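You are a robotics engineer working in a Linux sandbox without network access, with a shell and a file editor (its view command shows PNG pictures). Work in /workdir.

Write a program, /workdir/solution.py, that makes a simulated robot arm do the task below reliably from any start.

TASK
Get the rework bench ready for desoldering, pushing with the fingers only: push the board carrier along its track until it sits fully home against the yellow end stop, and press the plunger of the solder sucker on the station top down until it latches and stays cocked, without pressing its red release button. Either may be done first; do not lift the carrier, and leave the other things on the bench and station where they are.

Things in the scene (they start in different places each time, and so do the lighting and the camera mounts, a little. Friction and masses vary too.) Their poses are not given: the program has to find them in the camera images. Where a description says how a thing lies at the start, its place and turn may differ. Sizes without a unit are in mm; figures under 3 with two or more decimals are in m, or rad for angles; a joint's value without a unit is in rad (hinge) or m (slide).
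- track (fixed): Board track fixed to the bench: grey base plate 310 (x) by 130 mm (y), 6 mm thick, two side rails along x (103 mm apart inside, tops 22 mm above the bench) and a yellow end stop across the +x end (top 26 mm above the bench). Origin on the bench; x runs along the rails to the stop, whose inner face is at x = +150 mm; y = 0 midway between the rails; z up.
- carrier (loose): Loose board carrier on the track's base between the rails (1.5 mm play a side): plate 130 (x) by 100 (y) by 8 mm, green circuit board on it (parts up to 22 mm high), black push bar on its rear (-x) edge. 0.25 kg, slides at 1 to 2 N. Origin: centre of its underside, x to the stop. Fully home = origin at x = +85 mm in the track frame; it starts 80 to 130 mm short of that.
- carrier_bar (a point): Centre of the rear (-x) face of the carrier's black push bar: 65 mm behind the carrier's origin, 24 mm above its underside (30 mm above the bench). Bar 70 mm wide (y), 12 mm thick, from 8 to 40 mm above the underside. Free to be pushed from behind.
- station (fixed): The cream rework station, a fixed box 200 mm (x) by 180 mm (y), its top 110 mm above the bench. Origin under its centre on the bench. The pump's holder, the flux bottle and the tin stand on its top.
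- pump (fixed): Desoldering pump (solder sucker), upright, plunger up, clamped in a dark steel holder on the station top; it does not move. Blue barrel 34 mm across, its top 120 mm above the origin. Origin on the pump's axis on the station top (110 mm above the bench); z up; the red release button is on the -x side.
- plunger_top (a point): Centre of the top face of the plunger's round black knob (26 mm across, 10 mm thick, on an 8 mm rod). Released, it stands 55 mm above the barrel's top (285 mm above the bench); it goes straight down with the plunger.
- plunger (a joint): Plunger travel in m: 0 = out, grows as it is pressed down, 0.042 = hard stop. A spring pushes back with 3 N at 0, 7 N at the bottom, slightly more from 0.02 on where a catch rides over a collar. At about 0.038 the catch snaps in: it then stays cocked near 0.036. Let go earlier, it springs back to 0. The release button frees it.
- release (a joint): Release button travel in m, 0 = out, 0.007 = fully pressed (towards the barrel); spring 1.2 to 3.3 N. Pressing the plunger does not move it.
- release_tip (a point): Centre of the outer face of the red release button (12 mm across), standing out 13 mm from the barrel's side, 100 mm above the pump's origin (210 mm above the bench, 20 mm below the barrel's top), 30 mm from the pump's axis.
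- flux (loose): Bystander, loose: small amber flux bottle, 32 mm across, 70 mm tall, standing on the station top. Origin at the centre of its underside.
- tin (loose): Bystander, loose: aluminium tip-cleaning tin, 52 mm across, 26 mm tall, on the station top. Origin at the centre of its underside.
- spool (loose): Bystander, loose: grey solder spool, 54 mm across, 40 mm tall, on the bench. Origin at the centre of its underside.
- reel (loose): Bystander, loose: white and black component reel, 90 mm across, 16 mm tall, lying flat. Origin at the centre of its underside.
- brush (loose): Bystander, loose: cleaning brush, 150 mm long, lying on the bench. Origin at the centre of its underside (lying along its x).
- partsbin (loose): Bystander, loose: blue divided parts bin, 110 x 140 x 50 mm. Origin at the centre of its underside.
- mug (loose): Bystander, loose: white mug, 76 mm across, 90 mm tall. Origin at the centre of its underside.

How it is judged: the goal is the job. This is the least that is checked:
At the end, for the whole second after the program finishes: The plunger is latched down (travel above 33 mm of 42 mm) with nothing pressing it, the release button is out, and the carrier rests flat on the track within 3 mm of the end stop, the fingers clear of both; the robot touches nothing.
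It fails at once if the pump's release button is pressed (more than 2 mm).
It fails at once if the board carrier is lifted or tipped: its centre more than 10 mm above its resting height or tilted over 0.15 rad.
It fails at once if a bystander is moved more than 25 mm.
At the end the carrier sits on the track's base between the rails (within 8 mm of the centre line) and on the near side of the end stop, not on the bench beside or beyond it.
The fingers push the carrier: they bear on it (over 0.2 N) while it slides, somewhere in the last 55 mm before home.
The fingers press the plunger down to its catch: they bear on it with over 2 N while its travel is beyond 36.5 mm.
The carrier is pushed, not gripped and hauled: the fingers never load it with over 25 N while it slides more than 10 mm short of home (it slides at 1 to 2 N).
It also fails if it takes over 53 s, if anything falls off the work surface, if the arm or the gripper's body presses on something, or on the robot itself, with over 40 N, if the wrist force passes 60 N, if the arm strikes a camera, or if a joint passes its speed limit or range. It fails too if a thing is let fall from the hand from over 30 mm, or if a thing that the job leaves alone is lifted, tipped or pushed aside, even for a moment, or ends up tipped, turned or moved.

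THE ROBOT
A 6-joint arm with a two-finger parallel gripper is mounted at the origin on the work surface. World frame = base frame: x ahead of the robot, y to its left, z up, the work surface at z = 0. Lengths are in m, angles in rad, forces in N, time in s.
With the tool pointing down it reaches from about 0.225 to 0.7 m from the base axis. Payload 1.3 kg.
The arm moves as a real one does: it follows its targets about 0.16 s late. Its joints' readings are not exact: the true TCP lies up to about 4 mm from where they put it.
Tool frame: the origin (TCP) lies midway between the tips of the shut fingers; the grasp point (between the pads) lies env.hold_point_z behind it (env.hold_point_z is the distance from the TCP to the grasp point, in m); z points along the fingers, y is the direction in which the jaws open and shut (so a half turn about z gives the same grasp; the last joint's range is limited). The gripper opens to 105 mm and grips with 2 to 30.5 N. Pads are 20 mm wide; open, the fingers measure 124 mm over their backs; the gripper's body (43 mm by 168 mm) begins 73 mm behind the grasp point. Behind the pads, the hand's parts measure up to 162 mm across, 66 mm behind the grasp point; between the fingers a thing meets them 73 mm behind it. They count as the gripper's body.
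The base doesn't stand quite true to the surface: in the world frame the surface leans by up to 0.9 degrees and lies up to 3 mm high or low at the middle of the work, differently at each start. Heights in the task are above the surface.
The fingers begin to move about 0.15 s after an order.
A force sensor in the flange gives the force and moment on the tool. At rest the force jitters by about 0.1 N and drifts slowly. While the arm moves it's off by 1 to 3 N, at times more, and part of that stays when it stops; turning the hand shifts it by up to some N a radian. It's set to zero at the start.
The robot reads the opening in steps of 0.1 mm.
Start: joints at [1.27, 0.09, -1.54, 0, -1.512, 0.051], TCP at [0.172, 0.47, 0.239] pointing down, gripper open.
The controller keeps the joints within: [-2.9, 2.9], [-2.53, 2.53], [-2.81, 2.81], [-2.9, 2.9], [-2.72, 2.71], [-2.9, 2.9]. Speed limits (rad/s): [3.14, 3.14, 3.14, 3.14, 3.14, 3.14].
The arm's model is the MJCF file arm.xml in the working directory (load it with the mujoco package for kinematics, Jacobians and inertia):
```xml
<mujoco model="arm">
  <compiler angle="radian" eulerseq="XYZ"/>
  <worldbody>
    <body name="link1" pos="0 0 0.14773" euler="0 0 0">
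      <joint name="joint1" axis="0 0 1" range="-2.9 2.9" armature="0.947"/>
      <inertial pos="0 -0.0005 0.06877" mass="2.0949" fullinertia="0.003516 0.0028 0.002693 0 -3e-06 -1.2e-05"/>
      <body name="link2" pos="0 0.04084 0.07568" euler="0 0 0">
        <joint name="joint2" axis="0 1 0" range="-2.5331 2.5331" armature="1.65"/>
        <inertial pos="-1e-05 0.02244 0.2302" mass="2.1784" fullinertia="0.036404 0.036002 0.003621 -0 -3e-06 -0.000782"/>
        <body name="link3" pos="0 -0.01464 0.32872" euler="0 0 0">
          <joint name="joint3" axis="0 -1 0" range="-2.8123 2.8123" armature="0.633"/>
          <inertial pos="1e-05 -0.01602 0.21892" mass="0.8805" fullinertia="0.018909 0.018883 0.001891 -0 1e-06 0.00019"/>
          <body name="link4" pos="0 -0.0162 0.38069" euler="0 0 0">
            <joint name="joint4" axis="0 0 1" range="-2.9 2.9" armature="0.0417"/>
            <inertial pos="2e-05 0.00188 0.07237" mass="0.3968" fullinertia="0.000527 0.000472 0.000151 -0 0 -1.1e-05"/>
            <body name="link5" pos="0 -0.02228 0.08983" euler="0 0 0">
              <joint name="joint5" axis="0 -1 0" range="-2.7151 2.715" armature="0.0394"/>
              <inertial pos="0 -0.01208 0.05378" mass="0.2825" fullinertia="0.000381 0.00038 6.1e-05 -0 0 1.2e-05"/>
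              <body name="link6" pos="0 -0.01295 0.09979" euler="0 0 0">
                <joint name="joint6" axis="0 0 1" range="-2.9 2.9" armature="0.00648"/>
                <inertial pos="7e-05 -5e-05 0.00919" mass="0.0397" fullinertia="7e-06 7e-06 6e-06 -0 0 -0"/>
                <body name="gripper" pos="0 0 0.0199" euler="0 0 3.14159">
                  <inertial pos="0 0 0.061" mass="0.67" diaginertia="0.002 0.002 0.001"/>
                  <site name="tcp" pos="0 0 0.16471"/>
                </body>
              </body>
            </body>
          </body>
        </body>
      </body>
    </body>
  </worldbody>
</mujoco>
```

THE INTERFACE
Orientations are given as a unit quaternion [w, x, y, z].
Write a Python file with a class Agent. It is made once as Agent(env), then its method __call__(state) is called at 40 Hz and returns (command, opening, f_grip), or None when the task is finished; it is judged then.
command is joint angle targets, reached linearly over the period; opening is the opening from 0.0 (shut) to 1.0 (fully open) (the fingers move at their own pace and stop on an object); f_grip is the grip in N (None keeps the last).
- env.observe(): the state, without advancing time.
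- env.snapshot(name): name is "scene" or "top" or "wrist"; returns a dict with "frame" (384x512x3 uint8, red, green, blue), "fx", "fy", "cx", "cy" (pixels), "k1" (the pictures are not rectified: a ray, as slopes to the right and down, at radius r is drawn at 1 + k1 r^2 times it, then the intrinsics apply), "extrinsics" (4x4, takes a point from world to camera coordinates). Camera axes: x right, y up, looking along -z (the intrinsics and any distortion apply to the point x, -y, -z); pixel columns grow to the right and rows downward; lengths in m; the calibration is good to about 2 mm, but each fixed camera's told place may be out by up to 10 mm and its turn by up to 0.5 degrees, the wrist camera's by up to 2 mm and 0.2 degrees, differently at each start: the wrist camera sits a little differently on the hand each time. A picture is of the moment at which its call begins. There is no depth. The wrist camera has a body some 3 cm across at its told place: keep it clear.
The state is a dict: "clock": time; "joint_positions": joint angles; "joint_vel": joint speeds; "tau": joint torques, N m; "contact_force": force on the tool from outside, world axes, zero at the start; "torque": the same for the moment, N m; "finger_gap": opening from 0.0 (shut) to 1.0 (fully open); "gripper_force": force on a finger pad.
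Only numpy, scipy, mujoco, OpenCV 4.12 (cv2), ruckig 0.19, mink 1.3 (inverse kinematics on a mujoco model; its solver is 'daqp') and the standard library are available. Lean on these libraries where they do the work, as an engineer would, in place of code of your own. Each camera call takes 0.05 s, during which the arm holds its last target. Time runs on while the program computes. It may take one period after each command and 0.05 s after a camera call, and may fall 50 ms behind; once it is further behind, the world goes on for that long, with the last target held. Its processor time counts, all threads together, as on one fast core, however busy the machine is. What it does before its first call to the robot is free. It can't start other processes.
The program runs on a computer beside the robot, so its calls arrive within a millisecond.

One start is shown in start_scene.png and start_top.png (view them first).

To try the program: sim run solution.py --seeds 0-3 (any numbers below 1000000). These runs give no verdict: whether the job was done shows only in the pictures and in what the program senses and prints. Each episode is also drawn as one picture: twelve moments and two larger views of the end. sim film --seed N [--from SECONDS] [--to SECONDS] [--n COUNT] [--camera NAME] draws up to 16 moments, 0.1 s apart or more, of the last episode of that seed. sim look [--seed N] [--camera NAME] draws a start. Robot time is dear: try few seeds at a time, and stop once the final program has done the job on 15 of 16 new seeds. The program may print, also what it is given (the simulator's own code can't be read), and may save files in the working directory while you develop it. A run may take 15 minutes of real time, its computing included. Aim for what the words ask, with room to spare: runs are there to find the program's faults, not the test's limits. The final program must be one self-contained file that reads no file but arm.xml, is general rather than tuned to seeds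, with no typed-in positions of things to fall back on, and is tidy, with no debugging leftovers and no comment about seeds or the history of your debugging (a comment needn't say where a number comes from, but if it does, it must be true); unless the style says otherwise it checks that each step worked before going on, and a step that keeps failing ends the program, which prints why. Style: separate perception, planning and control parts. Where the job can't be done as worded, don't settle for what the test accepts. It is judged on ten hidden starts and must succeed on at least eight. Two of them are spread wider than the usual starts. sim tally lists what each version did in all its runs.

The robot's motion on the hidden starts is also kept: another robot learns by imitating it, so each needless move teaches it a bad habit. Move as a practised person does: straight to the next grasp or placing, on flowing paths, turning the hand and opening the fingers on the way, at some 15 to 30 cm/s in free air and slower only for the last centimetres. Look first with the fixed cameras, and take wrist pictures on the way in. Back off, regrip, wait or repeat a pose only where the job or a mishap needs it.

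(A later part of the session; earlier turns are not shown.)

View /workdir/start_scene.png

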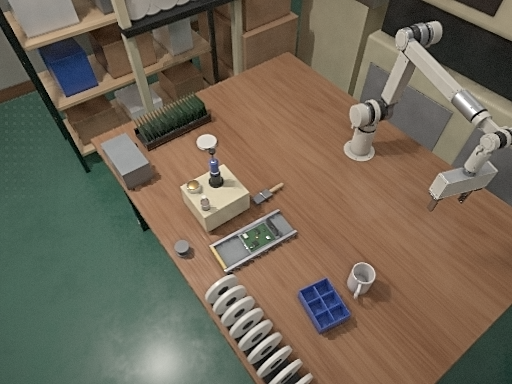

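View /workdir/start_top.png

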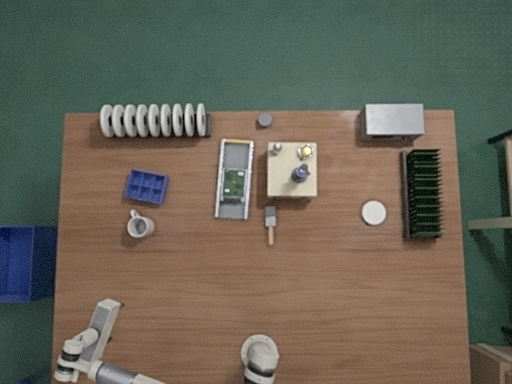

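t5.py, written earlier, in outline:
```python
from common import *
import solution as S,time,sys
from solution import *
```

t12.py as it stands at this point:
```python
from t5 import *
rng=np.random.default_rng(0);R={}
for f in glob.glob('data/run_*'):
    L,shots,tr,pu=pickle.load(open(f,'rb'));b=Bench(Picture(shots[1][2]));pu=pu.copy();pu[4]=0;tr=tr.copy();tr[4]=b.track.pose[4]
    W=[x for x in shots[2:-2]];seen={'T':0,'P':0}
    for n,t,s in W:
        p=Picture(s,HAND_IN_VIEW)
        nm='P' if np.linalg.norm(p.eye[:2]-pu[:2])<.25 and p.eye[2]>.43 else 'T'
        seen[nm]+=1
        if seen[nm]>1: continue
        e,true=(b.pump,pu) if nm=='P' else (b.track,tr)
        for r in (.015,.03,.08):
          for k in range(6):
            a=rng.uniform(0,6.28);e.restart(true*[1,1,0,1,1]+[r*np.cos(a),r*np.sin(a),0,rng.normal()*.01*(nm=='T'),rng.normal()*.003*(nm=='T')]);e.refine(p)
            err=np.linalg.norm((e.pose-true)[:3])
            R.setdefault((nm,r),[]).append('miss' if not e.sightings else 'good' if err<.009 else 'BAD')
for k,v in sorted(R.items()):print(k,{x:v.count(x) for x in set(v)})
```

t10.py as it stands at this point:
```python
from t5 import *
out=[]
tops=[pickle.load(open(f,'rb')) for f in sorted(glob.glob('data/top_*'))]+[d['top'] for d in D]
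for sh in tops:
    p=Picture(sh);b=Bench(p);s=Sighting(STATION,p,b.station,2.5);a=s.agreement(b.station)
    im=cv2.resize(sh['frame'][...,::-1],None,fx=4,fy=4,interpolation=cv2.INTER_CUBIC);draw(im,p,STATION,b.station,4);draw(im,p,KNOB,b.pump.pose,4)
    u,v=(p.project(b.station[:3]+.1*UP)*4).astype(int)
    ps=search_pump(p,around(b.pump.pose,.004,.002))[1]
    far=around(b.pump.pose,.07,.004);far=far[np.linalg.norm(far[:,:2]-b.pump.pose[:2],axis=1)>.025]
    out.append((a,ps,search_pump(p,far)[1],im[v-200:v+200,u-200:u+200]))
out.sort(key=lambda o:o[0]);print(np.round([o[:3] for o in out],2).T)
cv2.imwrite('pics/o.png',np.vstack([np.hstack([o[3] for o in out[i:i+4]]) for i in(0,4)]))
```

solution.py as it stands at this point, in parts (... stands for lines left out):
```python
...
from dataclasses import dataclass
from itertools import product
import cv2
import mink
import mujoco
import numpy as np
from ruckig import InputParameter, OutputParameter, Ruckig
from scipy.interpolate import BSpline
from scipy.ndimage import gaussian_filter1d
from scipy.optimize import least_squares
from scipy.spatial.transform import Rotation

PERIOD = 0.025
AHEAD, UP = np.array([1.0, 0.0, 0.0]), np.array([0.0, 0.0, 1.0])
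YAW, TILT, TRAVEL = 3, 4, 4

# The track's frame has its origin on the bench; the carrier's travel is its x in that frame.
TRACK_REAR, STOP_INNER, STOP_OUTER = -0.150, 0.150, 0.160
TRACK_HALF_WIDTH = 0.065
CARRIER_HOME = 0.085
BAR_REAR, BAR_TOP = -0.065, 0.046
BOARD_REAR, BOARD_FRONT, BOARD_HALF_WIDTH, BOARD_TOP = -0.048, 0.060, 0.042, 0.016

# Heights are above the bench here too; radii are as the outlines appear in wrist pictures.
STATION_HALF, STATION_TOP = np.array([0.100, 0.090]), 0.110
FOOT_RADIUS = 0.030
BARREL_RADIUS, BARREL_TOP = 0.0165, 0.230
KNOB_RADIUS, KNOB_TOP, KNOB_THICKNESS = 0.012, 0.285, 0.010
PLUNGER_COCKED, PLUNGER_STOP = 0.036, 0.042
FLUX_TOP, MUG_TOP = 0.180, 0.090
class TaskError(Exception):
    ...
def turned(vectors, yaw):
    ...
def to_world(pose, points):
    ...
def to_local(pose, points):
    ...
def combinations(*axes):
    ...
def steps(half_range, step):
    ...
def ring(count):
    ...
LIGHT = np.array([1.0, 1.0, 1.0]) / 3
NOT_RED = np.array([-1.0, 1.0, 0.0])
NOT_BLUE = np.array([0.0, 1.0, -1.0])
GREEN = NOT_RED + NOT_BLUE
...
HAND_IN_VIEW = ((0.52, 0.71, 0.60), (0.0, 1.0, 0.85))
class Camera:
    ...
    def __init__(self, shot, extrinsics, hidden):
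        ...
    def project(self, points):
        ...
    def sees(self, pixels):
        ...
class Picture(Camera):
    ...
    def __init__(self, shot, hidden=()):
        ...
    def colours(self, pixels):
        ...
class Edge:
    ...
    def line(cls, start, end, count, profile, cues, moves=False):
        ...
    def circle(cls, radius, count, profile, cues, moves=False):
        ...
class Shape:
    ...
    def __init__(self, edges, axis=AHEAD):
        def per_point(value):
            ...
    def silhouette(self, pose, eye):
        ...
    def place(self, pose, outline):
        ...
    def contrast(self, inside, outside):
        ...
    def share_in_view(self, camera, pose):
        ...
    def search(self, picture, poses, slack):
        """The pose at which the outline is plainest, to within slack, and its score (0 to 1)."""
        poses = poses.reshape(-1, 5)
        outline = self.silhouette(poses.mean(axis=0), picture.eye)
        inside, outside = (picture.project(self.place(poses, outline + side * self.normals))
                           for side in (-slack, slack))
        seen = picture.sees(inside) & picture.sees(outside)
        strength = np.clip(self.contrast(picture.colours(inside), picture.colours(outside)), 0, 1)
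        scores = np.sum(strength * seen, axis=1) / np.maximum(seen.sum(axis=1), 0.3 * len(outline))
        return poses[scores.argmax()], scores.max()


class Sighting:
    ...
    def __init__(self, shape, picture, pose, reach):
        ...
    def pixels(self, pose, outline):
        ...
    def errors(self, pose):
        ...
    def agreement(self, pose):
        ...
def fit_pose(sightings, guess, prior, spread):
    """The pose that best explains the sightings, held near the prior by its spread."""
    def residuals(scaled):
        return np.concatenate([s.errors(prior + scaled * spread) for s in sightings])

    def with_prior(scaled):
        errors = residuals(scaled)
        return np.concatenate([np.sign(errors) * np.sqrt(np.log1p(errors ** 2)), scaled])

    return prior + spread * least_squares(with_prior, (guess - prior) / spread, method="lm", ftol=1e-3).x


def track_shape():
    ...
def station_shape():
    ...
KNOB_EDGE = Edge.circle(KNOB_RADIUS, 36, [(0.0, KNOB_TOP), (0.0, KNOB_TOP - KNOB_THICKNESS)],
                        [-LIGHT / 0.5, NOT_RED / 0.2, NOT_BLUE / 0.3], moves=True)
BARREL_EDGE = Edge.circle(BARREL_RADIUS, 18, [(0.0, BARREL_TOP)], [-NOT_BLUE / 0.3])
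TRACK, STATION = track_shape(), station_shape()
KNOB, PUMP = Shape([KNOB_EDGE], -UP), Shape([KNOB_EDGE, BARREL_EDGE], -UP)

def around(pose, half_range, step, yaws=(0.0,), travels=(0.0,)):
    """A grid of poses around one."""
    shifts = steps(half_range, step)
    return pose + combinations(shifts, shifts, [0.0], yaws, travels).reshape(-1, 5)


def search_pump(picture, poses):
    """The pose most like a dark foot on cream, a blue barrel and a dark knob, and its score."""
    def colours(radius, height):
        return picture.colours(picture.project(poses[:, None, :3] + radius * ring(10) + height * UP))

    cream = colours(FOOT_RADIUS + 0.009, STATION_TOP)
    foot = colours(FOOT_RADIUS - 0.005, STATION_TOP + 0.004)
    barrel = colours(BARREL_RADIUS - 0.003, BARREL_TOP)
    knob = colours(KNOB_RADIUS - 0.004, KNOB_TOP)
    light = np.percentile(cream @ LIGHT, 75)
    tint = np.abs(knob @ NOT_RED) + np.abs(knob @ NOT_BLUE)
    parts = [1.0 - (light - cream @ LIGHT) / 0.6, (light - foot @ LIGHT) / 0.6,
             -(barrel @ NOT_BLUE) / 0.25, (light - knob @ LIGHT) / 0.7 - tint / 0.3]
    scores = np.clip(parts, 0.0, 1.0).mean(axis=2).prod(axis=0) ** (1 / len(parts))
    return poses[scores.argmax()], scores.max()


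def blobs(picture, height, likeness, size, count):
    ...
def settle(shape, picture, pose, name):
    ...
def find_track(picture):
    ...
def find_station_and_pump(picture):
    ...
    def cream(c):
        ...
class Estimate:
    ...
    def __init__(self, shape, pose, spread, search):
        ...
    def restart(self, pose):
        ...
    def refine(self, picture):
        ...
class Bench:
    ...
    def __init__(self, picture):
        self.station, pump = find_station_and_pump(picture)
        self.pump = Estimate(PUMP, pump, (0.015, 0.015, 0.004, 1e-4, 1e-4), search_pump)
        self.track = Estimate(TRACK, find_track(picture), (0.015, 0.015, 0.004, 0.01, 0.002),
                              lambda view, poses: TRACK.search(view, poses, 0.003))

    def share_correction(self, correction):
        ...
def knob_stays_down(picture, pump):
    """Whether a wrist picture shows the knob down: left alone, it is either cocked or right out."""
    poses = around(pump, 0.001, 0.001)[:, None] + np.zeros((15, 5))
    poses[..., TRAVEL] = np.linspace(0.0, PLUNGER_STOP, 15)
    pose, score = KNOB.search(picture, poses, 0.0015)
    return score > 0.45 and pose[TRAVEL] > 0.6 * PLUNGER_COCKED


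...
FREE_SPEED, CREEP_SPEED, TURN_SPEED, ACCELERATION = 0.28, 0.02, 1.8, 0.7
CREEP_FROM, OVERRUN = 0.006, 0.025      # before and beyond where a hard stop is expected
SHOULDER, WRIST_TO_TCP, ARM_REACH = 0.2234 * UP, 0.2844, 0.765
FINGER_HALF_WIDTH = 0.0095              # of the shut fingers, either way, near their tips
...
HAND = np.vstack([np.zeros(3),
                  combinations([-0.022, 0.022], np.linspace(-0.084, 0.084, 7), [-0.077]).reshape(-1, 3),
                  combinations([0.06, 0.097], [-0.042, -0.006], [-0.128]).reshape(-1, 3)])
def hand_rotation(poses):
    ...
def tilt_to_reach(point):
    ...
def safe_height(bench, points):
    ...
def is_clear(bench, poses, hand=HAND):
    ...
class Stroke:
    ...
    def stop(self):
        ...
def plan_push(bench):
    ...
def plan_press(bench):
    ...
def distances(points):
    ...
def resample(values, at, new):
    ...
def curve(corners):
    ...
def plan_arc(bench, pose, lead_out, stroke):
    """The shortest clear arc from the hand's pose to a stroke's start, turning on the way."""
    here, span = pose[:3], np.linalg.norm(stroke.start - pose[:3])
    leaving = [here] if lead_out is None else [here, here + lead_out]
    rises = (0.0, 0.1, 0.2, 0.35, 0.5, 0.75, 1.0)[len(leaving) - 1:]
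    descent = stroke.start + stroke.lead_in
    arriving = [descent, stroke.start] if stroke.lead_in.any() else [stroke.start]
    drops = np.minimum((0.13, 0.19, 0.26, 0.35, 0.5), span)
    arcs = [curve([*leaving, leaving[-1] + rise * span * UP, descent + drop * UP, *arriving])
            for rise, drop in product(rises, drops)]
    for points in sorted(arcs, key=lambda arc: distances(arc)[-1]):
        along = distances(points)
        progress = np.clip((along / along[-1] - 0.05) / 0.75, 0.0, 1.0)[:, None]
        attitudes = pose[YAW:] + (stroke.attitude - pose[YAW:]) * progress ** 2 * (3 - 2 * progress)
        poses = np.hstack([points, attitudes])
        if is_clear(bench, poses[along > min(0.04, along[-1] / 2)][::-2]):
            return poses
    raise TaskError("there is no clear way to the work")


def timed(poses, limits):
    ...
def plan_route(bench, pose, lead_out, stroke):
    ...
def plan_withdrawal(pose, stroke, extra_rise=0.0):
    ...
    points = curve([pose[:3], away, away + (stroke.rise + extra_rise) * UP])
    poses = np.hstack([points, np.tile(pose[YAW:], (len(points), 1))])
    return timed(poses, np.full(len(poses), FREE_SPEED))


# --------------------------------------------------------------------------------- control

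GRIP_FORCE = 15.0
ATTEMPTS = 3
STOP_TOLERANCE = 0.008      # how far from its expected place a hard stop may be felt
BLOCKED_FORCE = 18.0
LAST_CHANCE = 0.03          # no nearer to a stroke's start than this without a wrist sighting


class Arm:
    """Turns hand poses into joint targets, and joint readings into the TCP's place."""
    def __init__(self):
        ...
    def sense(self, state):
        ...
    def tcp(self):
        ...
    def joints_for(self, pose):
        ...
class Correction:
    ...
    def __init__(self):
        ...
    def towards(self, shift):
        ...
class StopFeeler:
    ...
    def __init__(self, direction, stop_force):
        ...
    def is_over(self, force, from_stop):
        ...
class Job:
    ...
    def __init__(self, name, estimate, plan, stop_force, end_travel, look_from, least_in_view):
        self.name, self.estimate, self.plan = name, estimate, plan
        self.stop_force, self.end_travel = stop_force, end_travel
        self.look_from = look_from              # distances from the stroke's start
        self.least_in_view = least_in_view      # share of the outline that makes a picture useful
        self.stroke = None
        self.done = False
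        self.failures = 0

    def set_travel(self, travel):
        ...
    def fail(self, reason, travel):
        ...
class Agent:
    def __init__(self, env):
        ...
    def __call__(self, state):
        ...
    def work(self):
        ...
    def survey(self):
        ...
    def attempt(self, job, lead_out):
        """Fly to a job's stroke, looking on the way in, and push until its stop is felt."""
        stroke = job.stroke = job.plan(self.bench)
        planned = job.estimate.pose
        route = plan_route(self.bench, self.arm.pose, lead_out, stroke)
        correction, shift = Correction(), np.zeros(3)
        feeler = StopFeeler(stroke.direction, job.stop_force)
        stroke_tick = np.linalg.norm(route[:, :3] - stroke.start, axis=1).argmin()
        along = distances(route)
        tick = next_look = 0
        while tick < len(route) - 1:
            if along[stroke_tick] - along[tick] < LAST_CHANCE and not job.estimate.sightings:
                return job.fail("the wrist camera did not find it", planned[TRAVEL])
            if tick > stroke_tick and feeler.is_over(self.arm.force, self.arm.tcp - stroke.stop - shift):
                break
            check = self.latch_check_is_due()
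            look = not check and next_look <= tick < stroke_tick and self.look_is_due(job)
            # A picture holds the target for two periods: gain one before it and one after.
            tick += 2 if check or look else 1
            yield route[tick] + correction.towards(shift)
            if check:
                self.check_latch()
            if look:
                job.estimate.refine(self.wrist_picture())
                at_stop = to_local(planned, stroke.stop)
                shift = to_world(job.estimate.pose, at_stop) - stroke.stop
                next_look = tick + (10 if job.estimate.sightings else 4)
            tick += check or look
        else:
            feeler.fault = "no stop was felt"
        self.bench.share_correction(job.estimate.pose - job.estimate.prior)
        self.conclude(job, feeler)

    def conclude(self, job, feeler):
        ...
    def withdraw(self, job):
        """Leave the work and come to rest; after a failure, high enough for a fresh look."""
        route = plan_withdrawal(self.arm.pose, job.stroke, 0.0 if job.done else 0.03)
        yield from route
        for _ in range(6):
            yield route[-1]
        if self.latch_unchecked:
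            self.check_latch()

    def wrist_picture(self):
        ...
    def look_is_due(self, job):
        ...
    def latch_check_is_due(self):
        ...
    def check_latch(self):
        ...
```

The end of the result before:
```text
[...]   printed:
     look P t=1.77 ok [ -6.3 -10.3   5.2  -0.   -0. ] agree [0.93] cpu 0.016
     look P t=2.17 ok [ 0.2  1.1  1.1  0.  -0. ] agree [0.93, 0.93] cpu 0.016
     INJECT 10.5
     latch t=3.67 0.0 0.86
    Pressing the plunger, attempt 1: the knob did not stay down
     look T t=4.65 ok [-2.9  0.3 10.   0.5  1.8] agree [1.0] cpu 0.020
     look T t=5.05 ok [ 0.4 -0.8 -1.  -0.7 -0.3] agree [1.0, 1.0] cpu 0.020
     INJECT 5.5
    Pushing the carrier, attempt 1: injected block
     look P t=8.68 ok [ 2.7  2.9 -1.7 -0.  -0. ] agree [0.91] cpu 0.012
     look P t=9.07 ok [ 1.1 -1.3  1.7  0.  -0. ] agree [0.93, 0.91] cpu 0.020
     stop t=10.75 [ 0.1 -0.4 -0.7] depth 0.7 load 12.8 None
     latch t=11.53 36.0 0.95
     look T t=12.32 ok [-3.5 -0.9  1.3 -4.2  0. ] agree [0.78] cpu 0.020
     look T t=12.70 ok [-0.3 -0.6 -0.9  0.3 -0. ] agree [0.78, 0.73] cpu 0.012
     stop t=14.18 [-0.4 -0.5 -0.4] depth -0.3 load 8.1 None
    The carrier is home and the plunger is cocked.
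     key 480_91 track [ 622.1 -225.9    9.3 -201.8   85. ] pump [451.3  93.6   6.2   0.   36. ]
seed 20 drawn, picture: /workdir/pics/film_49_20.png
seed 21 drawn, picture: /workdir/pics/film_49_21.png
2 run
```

```bash
cd /workdir; python - <<'E'
s=open('solution.py').read()
s=s.replace("scores = np.sum(strength * seen, axis=1) / np.maximum(seen.sum(axis=1), 0.3 * len(outline))","scores = np.mean(strength * seen, axis=1)")
s=s.replace('''def search_pump(''','''def search_track(picture, poses):
    """Place track and carrier as one, then slide either alone if that fits clearly better."""
    pose, score = TRACK.search(picture, poses, 0.003)
    carrier_alone, track_alone = [0.0, 0.0, 0.0, 0.0, 1.0], [*turned(AHEAD, pose[YAW]), 0.0, -1.0]
    slides = steps(0.024, 0.003)[:, None, None] * [carrier_alone, track_alone]
    slid, slid_score = TRACK.search(picture, pose + slides, 0.003)
    return (slid, slid_score) if slid_score > score + 0.05 else (pose, score)


def search_pump(''')
s=s.replace("""(0.015, 0.015, 0.004, 0.01, 0.002),
                              lambda view, poses: TRACK.search(view, poses, 0.003))""","(0.015, 0.015, 0.004, 0.01, 0.005), search_track)")
open('solution.py','w').write(s)
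E
sed -i 's/rng.normal()\*.003/rng.uniform(-1,1)*.02/; s/for r in (.015,.03,.08)/for r in (.0,.015,.03)/; s/^    L,shots,tr,pu=/    if "567_-255" in f or "480_91" in f: continue\n&/' t12.py; python t12.py; python t10.py | head -2
cat > t13.py <<'E'
from t5 import *
L,shots,tr,pu=pickle.load(open('data/run_567_-255.pkl','rb'));b=Bench(Picture(shots[1][2]));e=b.track
for i,(n,t,s) in enumerate(shots[2:6]):
    if i==2: e.restart(np.r_[e.pose[:4],.036])
    e.refine(Picture(s,HAND_IN_VIEW));print(t,e.pose,len(e.sightings))
E
python t13.py
```

```text
('P', 0.0) {'good': 60}
('P', 0.015) {'good': 60}
('P', 0.03) {'good': 60}
('T', 0.0) {'BAD': 1, 'good': 59}
('T', 0.015) {'BAD': 3, 'good': 57}
('T', 0.03) {'BAD': 3, 'good': 57}
[[0.75 0.8  0.84 0.84 0.86 0.88 0.88 0.88 0.88 0.88 0.88 0.88 0.88 0.88 0.89 0.89 0.89 0.95 0.96 0.96 0.96 1.   1.   1.   1.   1.   1.   1.   1.   1.   1.
  1.   1.   1.   1.   1.  ]
1.325 [ 0.5102  0.2169  0.0025  0.2381 -0.0401] 1
1.725 [ 0.5112  0.2162  0.0011  0.2396 -0.0398] 2
4.175 [0.5251 0.2207 0.004  0.2395 0.0376] 1
4.475 [0.5149 0.2182 0.0047 0.239  0.0482] 2
```

```bash
cd /workdir; sed -i 's/^            R.setdefault/            if err>.009: print(f,np.round((e.prior-true)*1e3),np.round((e.pose-true)*1e3),round(e.sightings[0].agreement(e.pose),2) if e.sightings else 0)\n&/; s/range(6)/range(14)/' t12.py; python t12.py
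```

```text
data/run_550_-269.pkl [ 20. -22.  -7.   0.   0.] [ 20. -22.  -7.   0.   0.] 0
data/run_677_222.pkl [ 24. -18.  -6.   0.   0.] [ 3. -4. -8.  0. -0.] 0.8
data/run_634_106.pkl [ 0.  0. -3.  3.  8.] [-9.  2.  2. -3.  7.] 0.73
data/run_634_106.pkl [  0.   0.  -3.  -9. -17.] [ 13.   1.   2.  -7. -15.] 0.59
data/run_634_106.pkl [ 0.  0. -3. -1.  9.] [-9.  2.  2. -4.  8.] 0.75
data/run_634_106.pkl [ 0.  0. -3.  1. 13.] [-13.   2.   2.  -4.  11.] 0.7
data/run_634_106.pkl [ 0.  0. -3. 24. 13.] [-14.   2.   2.  -0.  12.] 0.72
data/run_634_106.pkl [ 0.  0. -3. 17. 19.] [-18.   2.   2.  -0.  17.] 0.65
data/run_634_106.pkl [ 0.  0. -3. -7. 13.] [-13.   2.   3.  -5.  12.] 0.68
data/run_634_106.pkl [ -7. -13.  -3. -11.  12.] [-13.   2.   2.  -6.  12.] 0.7
data/run_634_106.pkl [-10.  12.  -3.  -1.   8.] [-9.  2.  2. -4.  8.] 0.75
data/run_634_106.pkl [ 10. -11.  -3.  -4.  15.] [-14.   2.   2.  -4.  13.] 0.7
data/run_634_106.pkl [  4. -15.  -3.  14.  18.] [-17.   2.   1.   0.  16.] 0.68
data/run_634_106.pkl [-0. 15. -3. -4. 17.] [-17.   2.   2.  -4.  15.] 0.7
data/run_634_106.pkl [  2. -15.  -3.  -1. -17.] [ 14.   1.   2.  -5. -15.] 0.61
data/run_634_106.pkl [ 25. -17.  -3.   2. -16.] [ 16.   1.   3.  -3. -17.] 0.59
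data/run_634_106.pkl [-20.  22.  -3.   1. -19.] [ 13.   1.   2.  -6. -15.] 0.61
data/run_634_106.pkl [-30.  -5.  -3.  -8.   9.] [-13.   2.   3.  -5.  11.] 0.7
data/run_634_106.pkl [-18. -24.  -3.  -2. -15.] [ 10.   1.   2.  -6. -12.] 0.63
data/run_634_106.pkl [ 12. -27.  -3.  -5. -18.] [ 16.   1.   3.  -3. -18.] 0.59
data/run_634_106.pkl [-15. -26.  -3.  -4.  10.] [-12.   2.   2.  -5.  11.] 0.7
data/run_634_106.pkl [ 28.  12.  -3. -19.  17.] [-14.   2.   2.  -7.  13.] 0.72
data/run_634_106.pkl [-29.  -7.  -3. -10.  19.] [-22.   3.   3.  -5.  20.] 0.72
data/run_634_106.pkl [-29.  -7.  -3.   8. -18.] [ 12.   0.   2.  -3. -14.] 0.73
('P', 0.0) {'good': 140}
('P', 0.015) {'good': 140}
('P', 0.03) {'miss': 1, 'BAD': 1, 'good': 138}
('T', 0.0) {'BAD': 7, 'good': 133}
('T', 0.015) {'BAD': 6, 'good': 134}
('T', 0.03) {'BAD': 9, 'good': 131}
```

```bash
cd /workdir; python - <<'E'
s=open('solution.py').read()
s=s.replace('''                return job.fail("the wrist camera did not find it", planned[TRAVEL])
''','''                job.fail("the wrist camera did not find it", planned[TRAVEL])
                return
''')
s=s.replace('''            tick += check or look
''','''            if check or look:
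                tick += 1
''')
s=s.replace('''                at_stop = to_local(planned, stroke.stop)
                shift = to_world(job.estimate.pose, at_stop) - stroke.stop
''','''                shift = to_world(job.estimate.pose, to_local(planned, stroke.stop)) - stroke.stop
''')
s=s.replace('''        for _ in range(6):
            yield route[-1]
''','''        yield from [route[-1]] * round(ARM_LAG / PERIOD)
''').replace("GRIP_FORCE = 15.0\n","GRIP_FORCE = 15.0\nARM_LAG = 0.16\n")
s=s.replace('''    def residuals(scaled):
        return np.concatenate([s.errors(prior + scaled * spread) for s in sightings])

    def with_prior(scaled):
        errors = residuals(scaled)
        return np.concatenate([np.sign(errors) * np.sqrt(np.log1p(errors ** 2)), scaled])

    return prior + spread * least_squares(with_prior,''','''    def residuals(scaled):
        errors = np.concatenate([s.errors(prior + scaled * spread) for s in sightings])
        softened = np.sign(errors) * np.sqrt(np.log1p(errors ** 2))     # Cauchy loss, against stray edges
        return np.concatenate([softened, scaled])

    return prior + spread * least_squares(residuals,''')
s=s.replace("""YAW, TILT, TRAVEL = 3, 4, 4
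""","""YAW, TILT, TRAVEL = 3, 4, 4             # places in a pose
""")
s=s.replace("""        self.stop_force, self.end_travel = stop_force, end_travel
        self.look_from = look_from              # distances from the stroke's start
""","""        self.stop_force = stop_force            # a load that only the hard stop gives
        self.end_travel = end_travel
        self.look_from = look_from              # distances from the stroke's start, one per picture
""")
s=s.replace("""    poses = around(pump, 0.001, 0.001)[:, None] + np.zeros((15, 5))
    poses[..., TRAVEL] = np.linspace(0.0, PLUNGER_STOP, 15)
""","""    poses = around(pump, 0.001, 0.001, travels=np.linspace(0.0, PLUNGER_STOP, 15) - pump[TRAVEL])
""")
s=s.replace("""    arcs = [curve(""","""    arcs = [curve(""").replace("""    rises = (0.0, 0.1, 0.2, 0.35, 0.5, 0.75, 1.0)[len(leaving) - 1:]
""","""    rises = (0.0 if lead_out is None else 0.1, 0.2, 0.35, 0.5, 0.75, 1.0)
""")
s=s.replace("""        if is_clear(bench, poses[along > min(0.04, along[-1] / 2)][::-2]):""","""        # The first centimetres leave the last contact, so they cannot be clear of it.
        if is_clear(bench, poses[along > min(0.04, along[-1] / 2)][::-2]):""")
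s=s.replace("""        poses = poses.reshape(-1, 5)
        outline""","""        poses = poses.reshape(-1, 5)
        outline""")
open('solution.py','w').write(s)
E
sed -n '175,420p' solution.py; awk 'length>115' solution.py; python mc.py .33 | tail -3; python t5.py | tail -1
```

```bash
cd /workdir; sed -n '/^class Agent/,$p' solution.py
```

```text
        pose = pose[..., None, :]
        return to_world(pose, outline + pose[..., TRAVEL, None] * self.motion)

    def contrast(self, inside, outside):
        """Strength of the edge between rows of colours, with one column per outline point."""
        return np.max([np.einsum("ijk,jk->ij", inside - outside, self.cues[:, k])
                       for k in range(self.cues.shape[1])], axis=0)

    def share_in_view(self, camera, pose):
        return camera.sees(camera.project(self.place(pose, self.silhouette(pose, camera.eye)))).mean()

    def search(self, picture, poses, slack):
        """The pose at which the outline is plainest, to within slack, and its score (0 to 1)."""
        poses = poses.reshape(-1, 5)
        outline = self.silhouette(poses.mean(axis=0), picture.eye)
        inside, outside = (picture.project(self.place(poses, outline + side * self.normals))
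                           for side in (-slack, slack))
        seen = picture.sees(inside) & picture.sees(outside)
        strength = np.clip(self.contrast(picture.colours(inside), picture.colours(outside)), 0, 1)
        scores = np.mean(strength * seen, axis=1)
        return poses[scores.argmax()], scores.max()


class Sighting:
    """Where one picture shows a shape's edges, looked for within reach pixels of a pose."""

    def __init__(self, shape, picture, pose, reach):
        self.shape, self.picture = shape, picture
        self.outline = shape.silhouette(pose, picture.eye)
        pixels = self.pixels(pose, self.outline)
        along = self.pixels(pose, self.outline + 1e-3 * np.cross(shape.normals, UP)) - pixels
        self.across = along[:, ::-1] * [1.0, -1.0] / np.linalg.norm(along, axis=1, keepdims=True)
        probes = pixels + steps(reach, 0.25)[:, None, None] * self.across
        # Logarithms would draw a blurred edge to its darker side, so go back to plain colours.
        inside, outside = (np.exp(picture.colours(probes + side * self.across)) for side in (-1, 1))
        level = inside.mean(axis=(0, 2), keepdims=True)
        strength = shape.contrast(inside / level, outside / level)
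        peak = strength.argmax(axis=0)
        self.edges = probes[peak, np.arange(len(peak))]
        self.seen = picture.sees(probes).all(axis=0)
        self.found = self.seen & (strength.max(axis=0) > 0.2) & (peak > 0) & (peak < len(probes) - 1)

    def pixels(self, pose, outline):
        return self.picture.project(self.shape.place(pose, outline))

    def errors(self, pose):
        return np.sum((self.pixels(pose, self.outline) - self.edges) * self.across, axis=1)[self.found]

    def agreement(self, pose):
        """The share of the outline in view that lies on an edge at this pose."""
        return np.sum(np.abs(self.errors(pose)) < 2.0) / max(self.seen.sum(), 0.3 * len(self.seen))


def fit_pose(sightings, guess, prior, spread):
    """The pose that best explains the sightings, held near the prior by its spread."""
    def residuals(scaled):
        errors = np.concatenate([s.errors(prior + scaled * spread) for s in sightings])
        softened = np.sign(errors) * np.sqrt(np.log1p(errors ** 2))     # Cauchy loss, against stray edges
        return np.concatenate([softened, scaled])

    return prior + spread * least_squares(residuals, (guess - prior) / spread, method="lm", ftol=1e-3).x


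def track_shape():
    rail = [(-0.003, 0.022), (0.0, 0.006), (0.0, 0.0)]
    board, grey, green = [(0.0, BOARD_TOP)], [NOT_RED / 0.15], [GREEN / 0.25]
    w, b = TRACK_HALF_WIDTH, BOARD_HALF_WIDTH
    rear, front = BOARD_REAR + 0.005, BOARD_FRONT - 0.005
    return Shape([
        Edge.line((-0.14, -w), (0.14, -w), 15, rail, grey),
        Edge.line((0.14, w), (-0.14, w), 15, rail, grey),
        Edge.line((TRACK_REAR, 0.04), (TRACK_REAR, -0.04), 10, [(0.0, 0.006), (0.0, 0.0)], grey),
        Edge.line((STOP_OUTER, -0.04), (STOP_OUTER, 0.04), 6, [(0.0, 0.026), (0.0, 0.0)], [GREEN / 0.2]),
        Edge.line((STOP_INNER, 0.04), (STOP_INNER, -0.04), 8, [(0.0, 0.026), (0.0, 0.006)], [NOT_BLUE / 0.15]),
        Edge.line((rear, -b), (front, -b), 8, board, green, moves=True),
        Edge.line((front, b), (rear, b), 8, board, green, moves=True),
        Edge.line((BOARD_REAR, 0.035), (BOARD_REAR, -0.035), 8, board, green, moves=True),
        Edge.line((BOARD_FRONT, -0.035), (BOARD_FRONT, 0.035), 6, board, green, moves=True)])


def station_shape():
    """The light decides whether a wall's top or its foot shows better, so both are listed."""
    corners = STATION_HALF * [(1, -1), (1, 1), (-1, 1), (-1, -1)]
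    cream = [(GREEN + NOT_RED) / 0.5 + LIGHT / 0.8]
    return Shape([Edge.line(0.9 * a + 0.1 * b, 0.1 * a + 0.9 * b, 7, profile, cream)
                  for a, b in zip(corners, np.roll(corners, -1, axis=0))
                  for profile in ([(0.0, STATION_TOP)], [(0.0, STATION_TOP), (0.0, 0.0)])])


KNOB_EDGE = Edge.circle(KNOB_RADIUS, 36, [(0.0, KNOB_TOP), (0.0, KNOB_TOP - KNOB_THICKNESS)],
                        [-LIGHT / 0.5, NOT_RED / 0.2, NOT_BLUE / 0.3], moves=True)
BARREL_EDGE = Edge.circle(BARREL_RADIUS, 18, [(0.0, BARREL_TOP)], [-NOT_BLUE / 0.3])
TRACK, STATION = track_shape(), station_shape()
KNOB, PUMP = Shape([KNOB_EDGE], -UP), Shape([KNOB_EDGE, BARREL_EDGE], -UP)


def around(pose, half_range, step, yaws=(0.0,), travels=(0.0,)):
    """A grid of poses around one."""
    shifts = steps(half_range, step)
    return pose + combinations(shifts, shifts, [0.0], yaws, travels).reshape(-1, 5)


def search_track(picture, poses):
    """Place track and carrier as one, then slide either alone if that fits clearly better."""
    pose, score = TRACK.search(picture, poses, 0.003)
    carrier_alone, track_alone = [0.0, 0.0, 0.0, 0.0, 1.0], [*turned(AHEAD, pose[YAW]), 0.0, -1.0]
    slides = steps(0.024, 0.003)[:, None, None] * [carrier_alone, track_alone]
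    slid, slid_score = TRACK.search(picture, pose + slides, 0.003)
    return (slid, slid_score) if slid_score > score + 0.05 else (pose, score)


def search_pump(picture, poses):
    """The pose most like a dark foot on cream, a blue barrel and a dark knob, and its score."""
    def colours(radius, height):
        return picture.colours(picture.project(poses[:, None, :3] + radius * ring(10) + height * UP))

    cream = colours(FOOT_RADIUS + 0.009, STATION_TOP)
    foot = colours(FOOT_RADIUS - 0.005, STATION_TOP + 0.004)
    barrel = colours(BARREL_RADIUS - 0.003, BARREL_TOP)
    knob = colours(KNOB_RADIUS - 0.004, KNOB_TOP)
    light = np.percentile(cream @ LIGHT, 75)
    tint = np.abs(knob @ NOT_RED) + np.abs(knob @ NOT_BLUE)
    parts = [1.0 - (light - cream @ LIGHT) / 0.6, (light - foot @ LIGHT) / 0.6,
             -(barrel @ NOT_BLUE) / 0.25, (light - knob @ LIGHT) / 0.7 - tint / 0.3]
    scores = np.clip(parts, 0.0, 1.0).mean(axis=2).prod(axis=0) ** (1 / len(parts))
    return poses[scores.argmax()], scores.max()


def blobs(picture, height, likeness, size, count):
    """The likeliest places on the bench for a patch of this size; likeness rates a colour,
    given as its difference from the bench's own."""
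    cell = 0.005
    places = combinations(np.arange(0.15, 0.85, cell), steps(0.6, cell), [height])[:, :, 0]
    colours = picture.colours(picture.project(places))
    rating = likeness(colours - np.median(colours[::4, ::4], axis=(0, 1)))
    width = round(size / cell) | 1
    response = cv2.blur(rating, (width, width)) - cv2.blur(rating, (2 * width + 1, 2 * width + 1))
    for _ in range(count):
        row, column = np.unravel_index(response.argmax(), response.shape)
        cv2.circle(response, (int(column), int(row)), width, -1.0, -1)
        yield np.array([*places[row, column, :2], 0.0, 0.0, 0.0])


def settle(shape, picture, pose, name):
    """Fit a roughly placed shape to a fixed camera's picture."""
    spread = np.array([0.02, 0.02, 1e-4, 0.1, 0.02])
    for reach in (4.0, 2.5):
        sighting = Sighting(shape, picture, pose, reach)
        pose = fit_pose([sighting], pose, pose, spread)
    if sighting.agreement(pose) < 0.55:
        raise TaskError(f"the {name} was not found")
    return pose


def find_track(picture):
    """Start from the green board and try every heading and travel around it."""
    matches = []
    for board in blobs(picture, BOARD_TOP, lambda c: np.clip(c @ GREEN, 0.0, 0.35), 0.075, 3):
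        poses = around(board, 0.0, 1.0, steps(np.pi, 0.06), np.arange(-0.06, CARRIER_HOME, 0.01))
        board_centre = poses[:, TRAVEL, None] + (BOARD_REAR + BOARD_FRONT) / 2
        poses[:, :3] -= turned(board_centre * AHEAD, poses[:, YAW])
        matches.append(TRACK.search(picture, poses, 0.007))
    return settle(TRACK, picture, max(matches, key=lambda m: m[1])[0], "track")


def find_station_and_pump(picture):
    """Of the cream patches, take the one with the station's outline and the pump on it."""
    def cream(c):
        return np.prod(np.clip([c @ GREEN / 0.14, c @ NOT_RED / 0.1, c @ LIGHT / 0.2], 0.0, 1.0), axis=0)

    on_top = combinations(*(steps(half - FOOT_RADIUS, 0.004) for half in STATION_HALF), [0.0]).reshape(-1, 3)
    matches = []
    for patch in blobs(picture, STATION_TOP, cream, 0.17, 2):
        station, outline_score = STATION.search(picture, around(patch, 0.024, 0.008, steps(np.pi / 2, 0.1)), 0.007)
        pump, pump_score = search_pump(picture, np.pad(to_world(station, on_top), ((0, 0), (0, 2))))
        matches.append((outline_score + pump_score, pump_score, station, pump))
    _, pump_score, station, pump = max(matches, key=lambda m: m[0])
    if pump_score < 0.35:
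        raise TaskError("the pump was not found")
    return settle(STATION, picture, station, "station"), search_pump(picture, around(pump, 0.004, 0.001))[0]


class Estimate:
    """A thing's pose: first from a fixed camera, then refined by each wrist picture."""

    def __init__(self, shape, pose, spread, search):
        self.shape, self.spread, self.search = shape, np.array(spread), search
        self.restart(pose)

    def restart(self, pose):
        self.pose = self.prior = pose
        self.sightings = []

    def refine(self, picture):
        """Take in a wrist picture, if the thing's outline is found in it."""
        candidates = around(self.pose, 0.01, 0.002) if self.sightings else around(self.pose, 0.036, 0.003)
        pose = self.search(picture, candidates)[0]
        for reach in (7.0, 3.0):
            sighting = Sighting(self.shape, picture, pose, reach)
            pose = fit_pose([*self.sightings, sighting], pose, self.prior, self.spread)
        if sighting.agreement(pose) > 0.55:
            self.pose = pose
            self.sightings.append(sighting)


class Bench:
    """What is known of the things on the bench."""

    def __init__(self, picture):
        self.station, pump = find_station_and_pump(picture)
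        self.pump = Estimate(PUMP, pump, (0.015, 0.015, 0.004, 1e-4, 1e-4), search_pump)
        self.track = Estimate(TRACK, find_track(picture), (0.015, 0.015, 0.004, 0.01, 0.005), search_track)

    def share_correction(self, correction):
        """The fixed camera misplaces all things alike: pass one's correction on to the rest."""
        shift = np.array([*correction[:2], 0.0, 0.0, 0.0])
        self.station = self.station + shift
        for estimate in (self.track, self.pump):
            if not estimate.sightings:
                estimate.restart(estimate.pose + shift)


def knob_stays_down(picture, pump):
    """Whether a wrist picture shows the knob down: left alone, it is either cocked or right out."""
    poses = around(pump, 0.001, 0.001, travels=np.linspace(0.0, PLUNGER_STOP, 15) - pump[TRAVEL])
    pose, score = KNOB.search(picture, poses, 0.0015)
    return score > 0.45 and pose[TRAVEL] > 0.6 * PLUNGER_COCKED


# -------------------------------------------------------------------------------- planning

FREE_SPEED, CREEP_SPEED, TURN_SPEED, ACCELERATION = 0.28, 0.02, 1.8, 0.7
CREEP_FROM, OVERRUN = 0.006, 0.025      # before and beyond where a hard stop is expected
SHOULDER, WRIST_TO_TCP, ARM_REACH = 0.2234 * UP, 0.2844, 0.765
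FINGER_HALF_WIDTH = 0.0095              # of the shut fingers, either way, near their tips

# The hand's underside in the tool frame: the fingertips, the body and the wrist camera.
HAND = np.vstack([np.zeros(3),
                  combinations([-0.022, 0.022], np.linspace(-0.084, 0.084, 7), [-0.077]).reshape(-1, 3),
                  combinations([0.06, 0.097], [-0.042, -0.006], [-0.128]).reshape(-1, 3)])


def hand_rotation(poses):
    """Fingers down with tool x along yaw, then tilted to point away from the base."""
    bearing = np.arctan2(poses[..., 1], poses[..., 0])
    angles = np.stack([bearing, -poses[..., TILT], poses[..., YAW] - bearing], axis=-1)
push [0.225 0.275 0.495 0.6   0.675]
press [0.    0.35  0.35  0.4   0.475]
{'there is no clear way to the work': 1} (array([-60, -45, -15,   0,  30,  75]), array([  1,   4,   3, 388,   2,   1])) 1.4354233127053728 8.448275409387984e-08
[(17, np.False_), (18, np.False_), (19, np.False_), (20, np.False_), (21, np.False_), (22, np.True_), (23, np.True_), (24, np.True_)]
```

```text
class Agent:
    def __init__(self, env):
        cv2.setNumThreads(1)
        self.env = env
        self.arm = Arm()
        self.bench = self.push = self.press = None
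        self.wrist_shot = self.tcp_to_camera = None
        self.latch_unchecked = False
        self.script = self.work()

    def __call__(self, state):
        self.arm.sense(state)
        try:
            pose = next(self.script, None)
        except TaskError as error:
            print(f"Stopped: {error}.")
            return None
        return None if pose is None else (self.arm.joints_for(pose), 0.0, GRIP_FORCE)

    def work(self):
        """The whole task, yielding one hand pose per period. The nearer job comes first."""
        self.survey()
        jobs = sorted((self.push, self.press),
                      key=lambda job: np.linalg.norm(job.estimate.pose[:2] - self.arm.tcp[:2]))
        touching = None
        while job := next((job for job in jobs if not job.done), None):
            try:
                if job.failures >= ATTEMPTS:
                    raise TaskError(f"{job.name.lower()} failed {ATTEMPTS} times")
                yield from self.attempt(job, touching and touching.stroke.lead_out)
            except TaskError:
                if touching:
                    yield from self.withdraw(touching)
                raise
            touching = job
            if not job.done or all(other.done for other in jobs):
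                yield from self.withdraw(job)
                touching = None
        print("The carrier is home and the plunger is cocked.")

    def survey(self):
        """Find everything with a fixed camera, and learn how the wrist camera is mounted."""
        self.wrist_shot = self.env.snapshot("wrist")
        self.tcp_to_camera = self.wrist_shot["extrinsics"] @ self.arm.frame
        for camera in ("top", "top", "scene"):
            try:
                self.bench = Bench(Picture(self.env.snapshot(camera)))
                break
            except TaskError as error:
                print(f"In the {camera} picture {error}.")
        else:
            raise TaskError("the fixed cameras did not show the work")
        self.push = Job("Pushing the carrier", self.bench.track, plan_push, stop_force=5.5,
                        end_travel=CARRIER_HOME, look_from=(0.22, 0.12), least_in_view=0.33)
        self.press = Job("Pressing the plunger", self.bench.pump, plan_press, stop_force=10.5,
                         end_travel=PLUNGER_COCKED, look_from=(0.15, 0.055), least_in_view=0.9)

    def attempt(self, job, lead_out):
        """Fly to a job's stroke, looking on the way in, and push until its stop is felt."""
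        stroke = job.stroke = job.plan(self.bench)
        planned = job.estimate.pose
        route = plan_route(self.bench, self.arm.pose, lead_out, stroke)
        correction, shift = Correction(), np.zeros(3)
        feeler = StopFeeler(stroke.direction, job.stop_force)
        stroke_tick = np.linalg.norm(route[:, :3] - stroke.start, axis=1).argmin()
        along = distances(route)
        tick = next_look = 0
        while tick < len(route) - 1:
            if along[stroke_tick] - along[tick] < LAST_CHANCE and not job.estimate.sightings:
                job.fail("the wrist camera did not find it", planned[TRAVEL])
                return
            if tick > stroke_tick and feeler.is_over(self.arm.force, self.arm.tcp - stroke.stop - shift):
                break
            check = self.latch_check_is_due()
            look = not check and next_look <= tick < stroke_tick and self.look_is_due(job)
            # A picture holds the target for two periods: gain one before it and one after.
            tick += 2 if check or look else 1
            yield route[tick] + correction.towards(shift)
            if check:
                self.check_latch()
            if look:
                job.estimate.refine(self.wrist_picture())
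                shift = to_world(job.estimate.pose, to_local(planned, stroke.stop)) - stroke.stop
                next_look = tick + (10 if job.estimate.sightings else 4)
            if check or look:
                tick += 1
        else:
            feeler.fault = "no stop was felt"
        self.bench.share_correction(job.estimate.pose - job.estimate.prior)
        self.conclude(job, feeler)

    def conclude(self, job, feeler):
        """Note where the stroke has left the moving part."""
        if feeler.fault is None:
            job.done = True
            job.set_travel(job.end_travel)
            self.latch_unchecked = job is self.press
        elif job is self.press:
            job.fail(feeler.fault, 0.0)
        else:
            pushed_to = CARRIER_HOME + min(feeler.depths[-1], 0.0)
            job.fail(feeler.fault, max(job.estimate.pose[TRAVEL], pushed_to))

    def withdraw(self, job):
        """Leave the work and come to rest; after a failure, high enough for a fresh look."""
        route = plan_withdrawal(self.arm.pose, job.stroke, 0.0 if job.done else 0.03)
        yield from route
        yield from [route[-1]] * round(ARM_LAG / PERIOD)
        if self.latch_unchecked:
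            self.check_latch()

    def wrist_picture(self):
        return Picture(self.env.snapshot("wrist"), HAND_IN_VIEW)

    def look_is_due(self, job):
        taken = len(job.estimate.sightings)
        if taken == len(job.look_from):
            return False
        if np.linalg.norm(self.arm.tcp - job.stroke.start) > job.look_from[taken]:
            return False
        camera = Camera(self.wrist_shot, self.tcp_to_camera @ np.linalg.inv(self.arm.frame), HAND_IN_VIEW)
        return job.estimate.shape.share_in_view(camera, job.estimate.pose) > job.least_in_view

    def latch_check_is_due(self):
        """The knob can be judged once the fingers no longer hide it."""
        return self.latch_unchecked and np.linalg.norm(self.arm.tcp - self.press.stroke.stop) > 0.055

    def check_latch(self):
        self.latch_unchecked = False
        if not knob_stays_down(self.wrist_picture(), self.bench.pump.pose):
            self.press.fail("the knob did not stay down", 0.0)
```

```bash
cd /workdir; sed -i 's/np.clip(parts, 0.0, 1.0).mean(axis=2)/np.clip(parts, 0.05, 1.0).mean(axis=2)/' solution.py; cat > t14.py <<'E'
from t5 import *
tops=[pickle.load(open(f,'rb')) for f in sorted(glob.glob('data/top_*'))]+[d['top'] for d in D];o=[]
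for sh in tops:
    p=Picture(sh);m=[]
    for board in blobs(p, BOARD_TOP, lambda c: np.clip(c @ GREEN, 0.0, 0.35), 0.075, 3):
        poses = around(board, 0.0, 1.0, steps(np.pi, 0.06), np.arange(-0.06, CARRIER_HOME, 0.01))
        poses[:, :3] -= turned((poses[:, TRAVEL, None] + .006) * AHEAD, poses[:, YAW])
        m.append([TRACK.search(p,poses[k],.007)[1] for k in(abs(poses[:,3])<1,abs(poses[:,3])>1)])
    m=np.array(m);i=m[:,0].argmax();o.append((m[i,0],m[i,1],np.delete(m,i,0).max(),i))
o=np.array(o);print(o.min(0),o.max(0),np.sort(o[:,0]-o[:,1])[:6])
E
python t14.py; python t10.py; python t12.py | tail -6
```

```text
[0.6471 0.5291 0.2054 0.    ] [0.8743 0.761  0.4424 2.    ] [0.0579 0.0724 0.0795 0.0812 0.0823 0.0824]
[[0.75 0.8  0.84 0.84 0.86 0.88 0.88 0.88 0.88 0.88 0.88 0.88 0.88 0.88 0.89 0.89 0.89 0.95 0.96 0.96 0.96 1.   1.   1.   1.   1.   1.   1.   1.   1.   1.
  1.   1.   1.   1.   1.  ]
 [0.57 0.68 0.71 0.63 0.71 0.61 0.76 0.73 0.71 0.6  0.72 0.77 0.73 0.67 0.58 0.68 0.72 0.73 0.74 0.72 0.71 0.71 0.62 0.78 0.64 0.77 0.74 0.72 0.76 0.72 0.68
  0.71 0.74 0.71 0.65 0.71]
 [0.37 0.38 0.39 0.39 0.37 0.4  0.41 0.44 0.44 0.4  0.47 0.38 0.46 0.4  0.4  0.46 0.46 0.43 0.39 0.52 0.49 0.44 0.38 0.46 0.46 0.49 0.43 0.49 0.46 0.47 0.46
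  0.46 0.45 0.43 0.38 0.43]]
('P', 0.0) {'good': 140}
('P', 0.015) {'good': 140}
('P', 0.03) {'miss': 1, 'good': 138, 'BAD': 1}
('T', 0.0) {'good': 133, 'BAD': 7}
('T', 0.015) {'good': 134, 'BAD': 6}
('T', 0.03) {'good': 131, 'BAD': 9}
```

```bash
cd /workdir; python - <<'E'
s=open('solution.py').read()
s=s.replace("board, grey, green = [(0.0, BOARD_TOP)], [NOT_RED / 0.15], [GREEN / 0.25]","board = [(0.0, BOARD_TOP)]\n    grey, green, yellow = [NOT_RED / 0.15], [GREEN / 0.25], [GREEN / 0.12]")
s=s.replace("6, [(0.0, 0.026), (0.0, 0.0)], [GREEN / 0.2])","8, [(0.0, 0.026), (0.0, 0.0)], yellow)").replace("(0.0, 0.006)], [NOT_BLUE / 0.15])","(0.0, 0.006)], yellow)")
open('solution.py','w').write(s)
E
python t14.py; python t5.py | head -12 | cut -c1-150;  python t12.py | tail -3; python mc.py .33 | tail -3
```

```text
[0.6509 0.5112 0.2058 0.    ] [0.8219 0.7523 0.5021 2.    ] [0.0521 0.0696 0.0735 0.0808 0.0816 0.0834]
[ 0.6074  0.3124  0.     -0.0469 -0.0032] [ 0.6442 -0.265   0.     -0.1741  0.    ] [ 0.6033 -0.2415] 0.24 [np.float64(0.98), np.float64(0.86)] 0.71
[ 0.4845  0.2692  0.     -0.1653 -0.015 ] [ 0.5755 -0.2974 -0.      0.0234  0.    ] [ 0.531 -0.301] 0.23 [np.float64(0.93), np.float64(0.84)] 0.71
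[ 0.5292 -0.195   0.      0.1095 -0.0418] [ 0.5229  0.0807  0.     -0.4824  0.    ] [0.5181 0.1018] 0.22 [np.float64(0.93), np.float64(1.0)] 0.74
[ 0.5963 -0.0966  0.     -0.2218 -0.0104] [0.5351 0.3054 0.     0.0636 0.    ] [0.5065 0.3022] 0.22 [np.float64(0.97), np.float64(0.88)] 0.72
[ 0.5965 -0.1328  0.     -0.1699 -0.0043] [ 0.5707  0.1652 -0.      0.1167  0.    ] [0.5407 0.1845] 0.22 [np.float64(0.94), np.float64(1.0)] 0.71
[ 0.4987 -0.1582  0.     -0.0783  0.0061] [ 0.6847  0.1025  0.     -0.4287  0.    ] [0.6373 0.0948] 0.22 [np.float64(0.91), np.float64(1.0)] 0.65
[ 0.4965  0.3031  0.     -0.2348  0.0043] [ 0.6675 -0.2345 -0.      0.2566  0.    ] [ 0.6482 -0.2303] 0.22 [np.float64(0.92), np.float64(0.88)] 0.77
[ 0.5465  0.2458  0.      0.1695 -0.0217] [ 0.5524 -0.2311  0.     -0.4962  0.    ] [ 0.5162 -0.2267] 0.22 [np.float64(0.95), np.float64(0.88)] 0.73
[ 0.6001 -0.2139  0.     -0.0675 -0.0329] [0.6074 0.1618 0.     0.1202 0.    ] [0.5788 0.1429] 0.22 [np.float64(0.95), np.float64(1.0)] 0.71
[ 0.5252 -0.1568  0.      0.1654 -0.0065] [ 0.5975  0.2416  0.     -0.0303  0.    ] [0.584 0.258] 0.22 [np.float64(0.95), np.float64(0.84)] 0.63
[ 0.5324  0.2547  0.      0.2079 -0.0021] [ 0.5116 -0.299  -0.     -0.3655  0.    ] [ 0.4825 -0.2845] 0.23 [np.float64(0.97), np.float64(0.88)] 0.68
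[ 0.5472 -0.1382  0.     -0.1832 -0.0299] [ 0.4152  0.2814 -0.      0.0645  0.    ] [0.3909 0.2716] 0.22 [np.float64(0.93), np.float64(0.89)] 0.72
('T', 0.0) {'BAD': 7, 'good': 133}
('T', 0.015) {'BAD': 6, 'good': 134}
('T', 0.03) {'BAD': 9, 'good': 131}
push [0.225 0.275 0.425 0.6   0.675]
press [0.    0.35  0.35  0.4   0.475]
{'there is no clear way to the work': 1} (array([-60, -45, -15,   0,  30,  75]), array([  1,   4,   3, 388,   2,   1])) 1.4354233127053728 8.448275409387984e-08
```

```bash
cd /workdir; python - <<'E'
s=open('solution.py').read()
old=s[s.index("def find_track("):s.index("def find_station_and_pump")]
new='''def stop_yellowness(picture, track):
    strip = combinations([(STOP_INNER + STOP_OUTER) / 2], steps(0.04, 0.01), [STOP_TOP])[..., 0, :]
    colours = picture.colours(picture.project(to_world(track, strip)))
    return np.mean(colours @ GREEN + colours @ NOT_BLUE)


def find_track(picture):
    """Start from the green board and try every heading and travel around it. The outline is
    much the same either way round, so the yellow end decides between the two."""
    def match(board, heading):
        poses = around(board, 0.0, 1.0, heading, np.arange(-0.06, CARRIER_HOME, 0.01))
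        board_centre = poses[:, TRAVEL, None] + (BOARD_REAR + BOARD_FRONT) / 2
        poses[:, :3] -= turned(board_centre * AHEAD, poses[:, YAW])
        return *TRACK.search(picture, poses, 0.007), board

    boards = blobs(picture, BOARD_TOP, lambda c: np.clip(c @ GREEN, 0.0, 0.35), 0.075, 3)
    pose, _, board = max((match(board, steps(np.pi, 0.06)) for board in boards), key=lambda m: m[1])
    reverse = match(board, [pose[YAW] - np.copysign(np.pi, pose[YAW])])[0]
    return settle(TRACK, picture, max(pose, reverse, key=lambda p: stop_yellowness(picture, p)), "track")


'''
s=s.replace(old,new).replace("TRACK_REAR, STOP_INNER, STOP_OUTER = -0.150, 0.150, 0.160","TRACK_REAR, STOP_INNER, STOP_OUTER, STOP_TOP = -0.150, 0.150, 0.160, 0.026").replace("(0.0, 0.026)","(0.0, STOP_TOP)")
open('solution.py','w').write(s)
E
cat > t15.py <<'E'
from t5 import *
tops=[pickle.load(open(f,'rb')) for f in sorted(glob.glob('data/top_*'))]+[d['top'] for d in D]+[pickle.load(open(f,'rb'))[1][1][2] for f in glob.glob('data/run_*')];o=[]
f0=S.stop_yellowness;v=[]
S.stop_yellowness=lambda p,t:(v.append(f0(p,t)),v[-1])[1]
for sh in tops:
    p=Picture(sh);q=find_track(p);o.append((v[-2],v[-1],q[3],q[4],Sighting(TRACK,p,q,2.5).agreement(q)))
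o=np.array(o);print(len(o),o.min(0),o.max(0),np.sort(o[:,0]-o[:,1])[:5])
E
python t15.py
```

```text
48 [ 0.3136 -0.0683 -0.2406 -0.0435  0.907 ] [0.6569 0.0285 0.2499 0.0061 0.9767] [0.317  0.3319 0.357  0.3613 0.3652]
```

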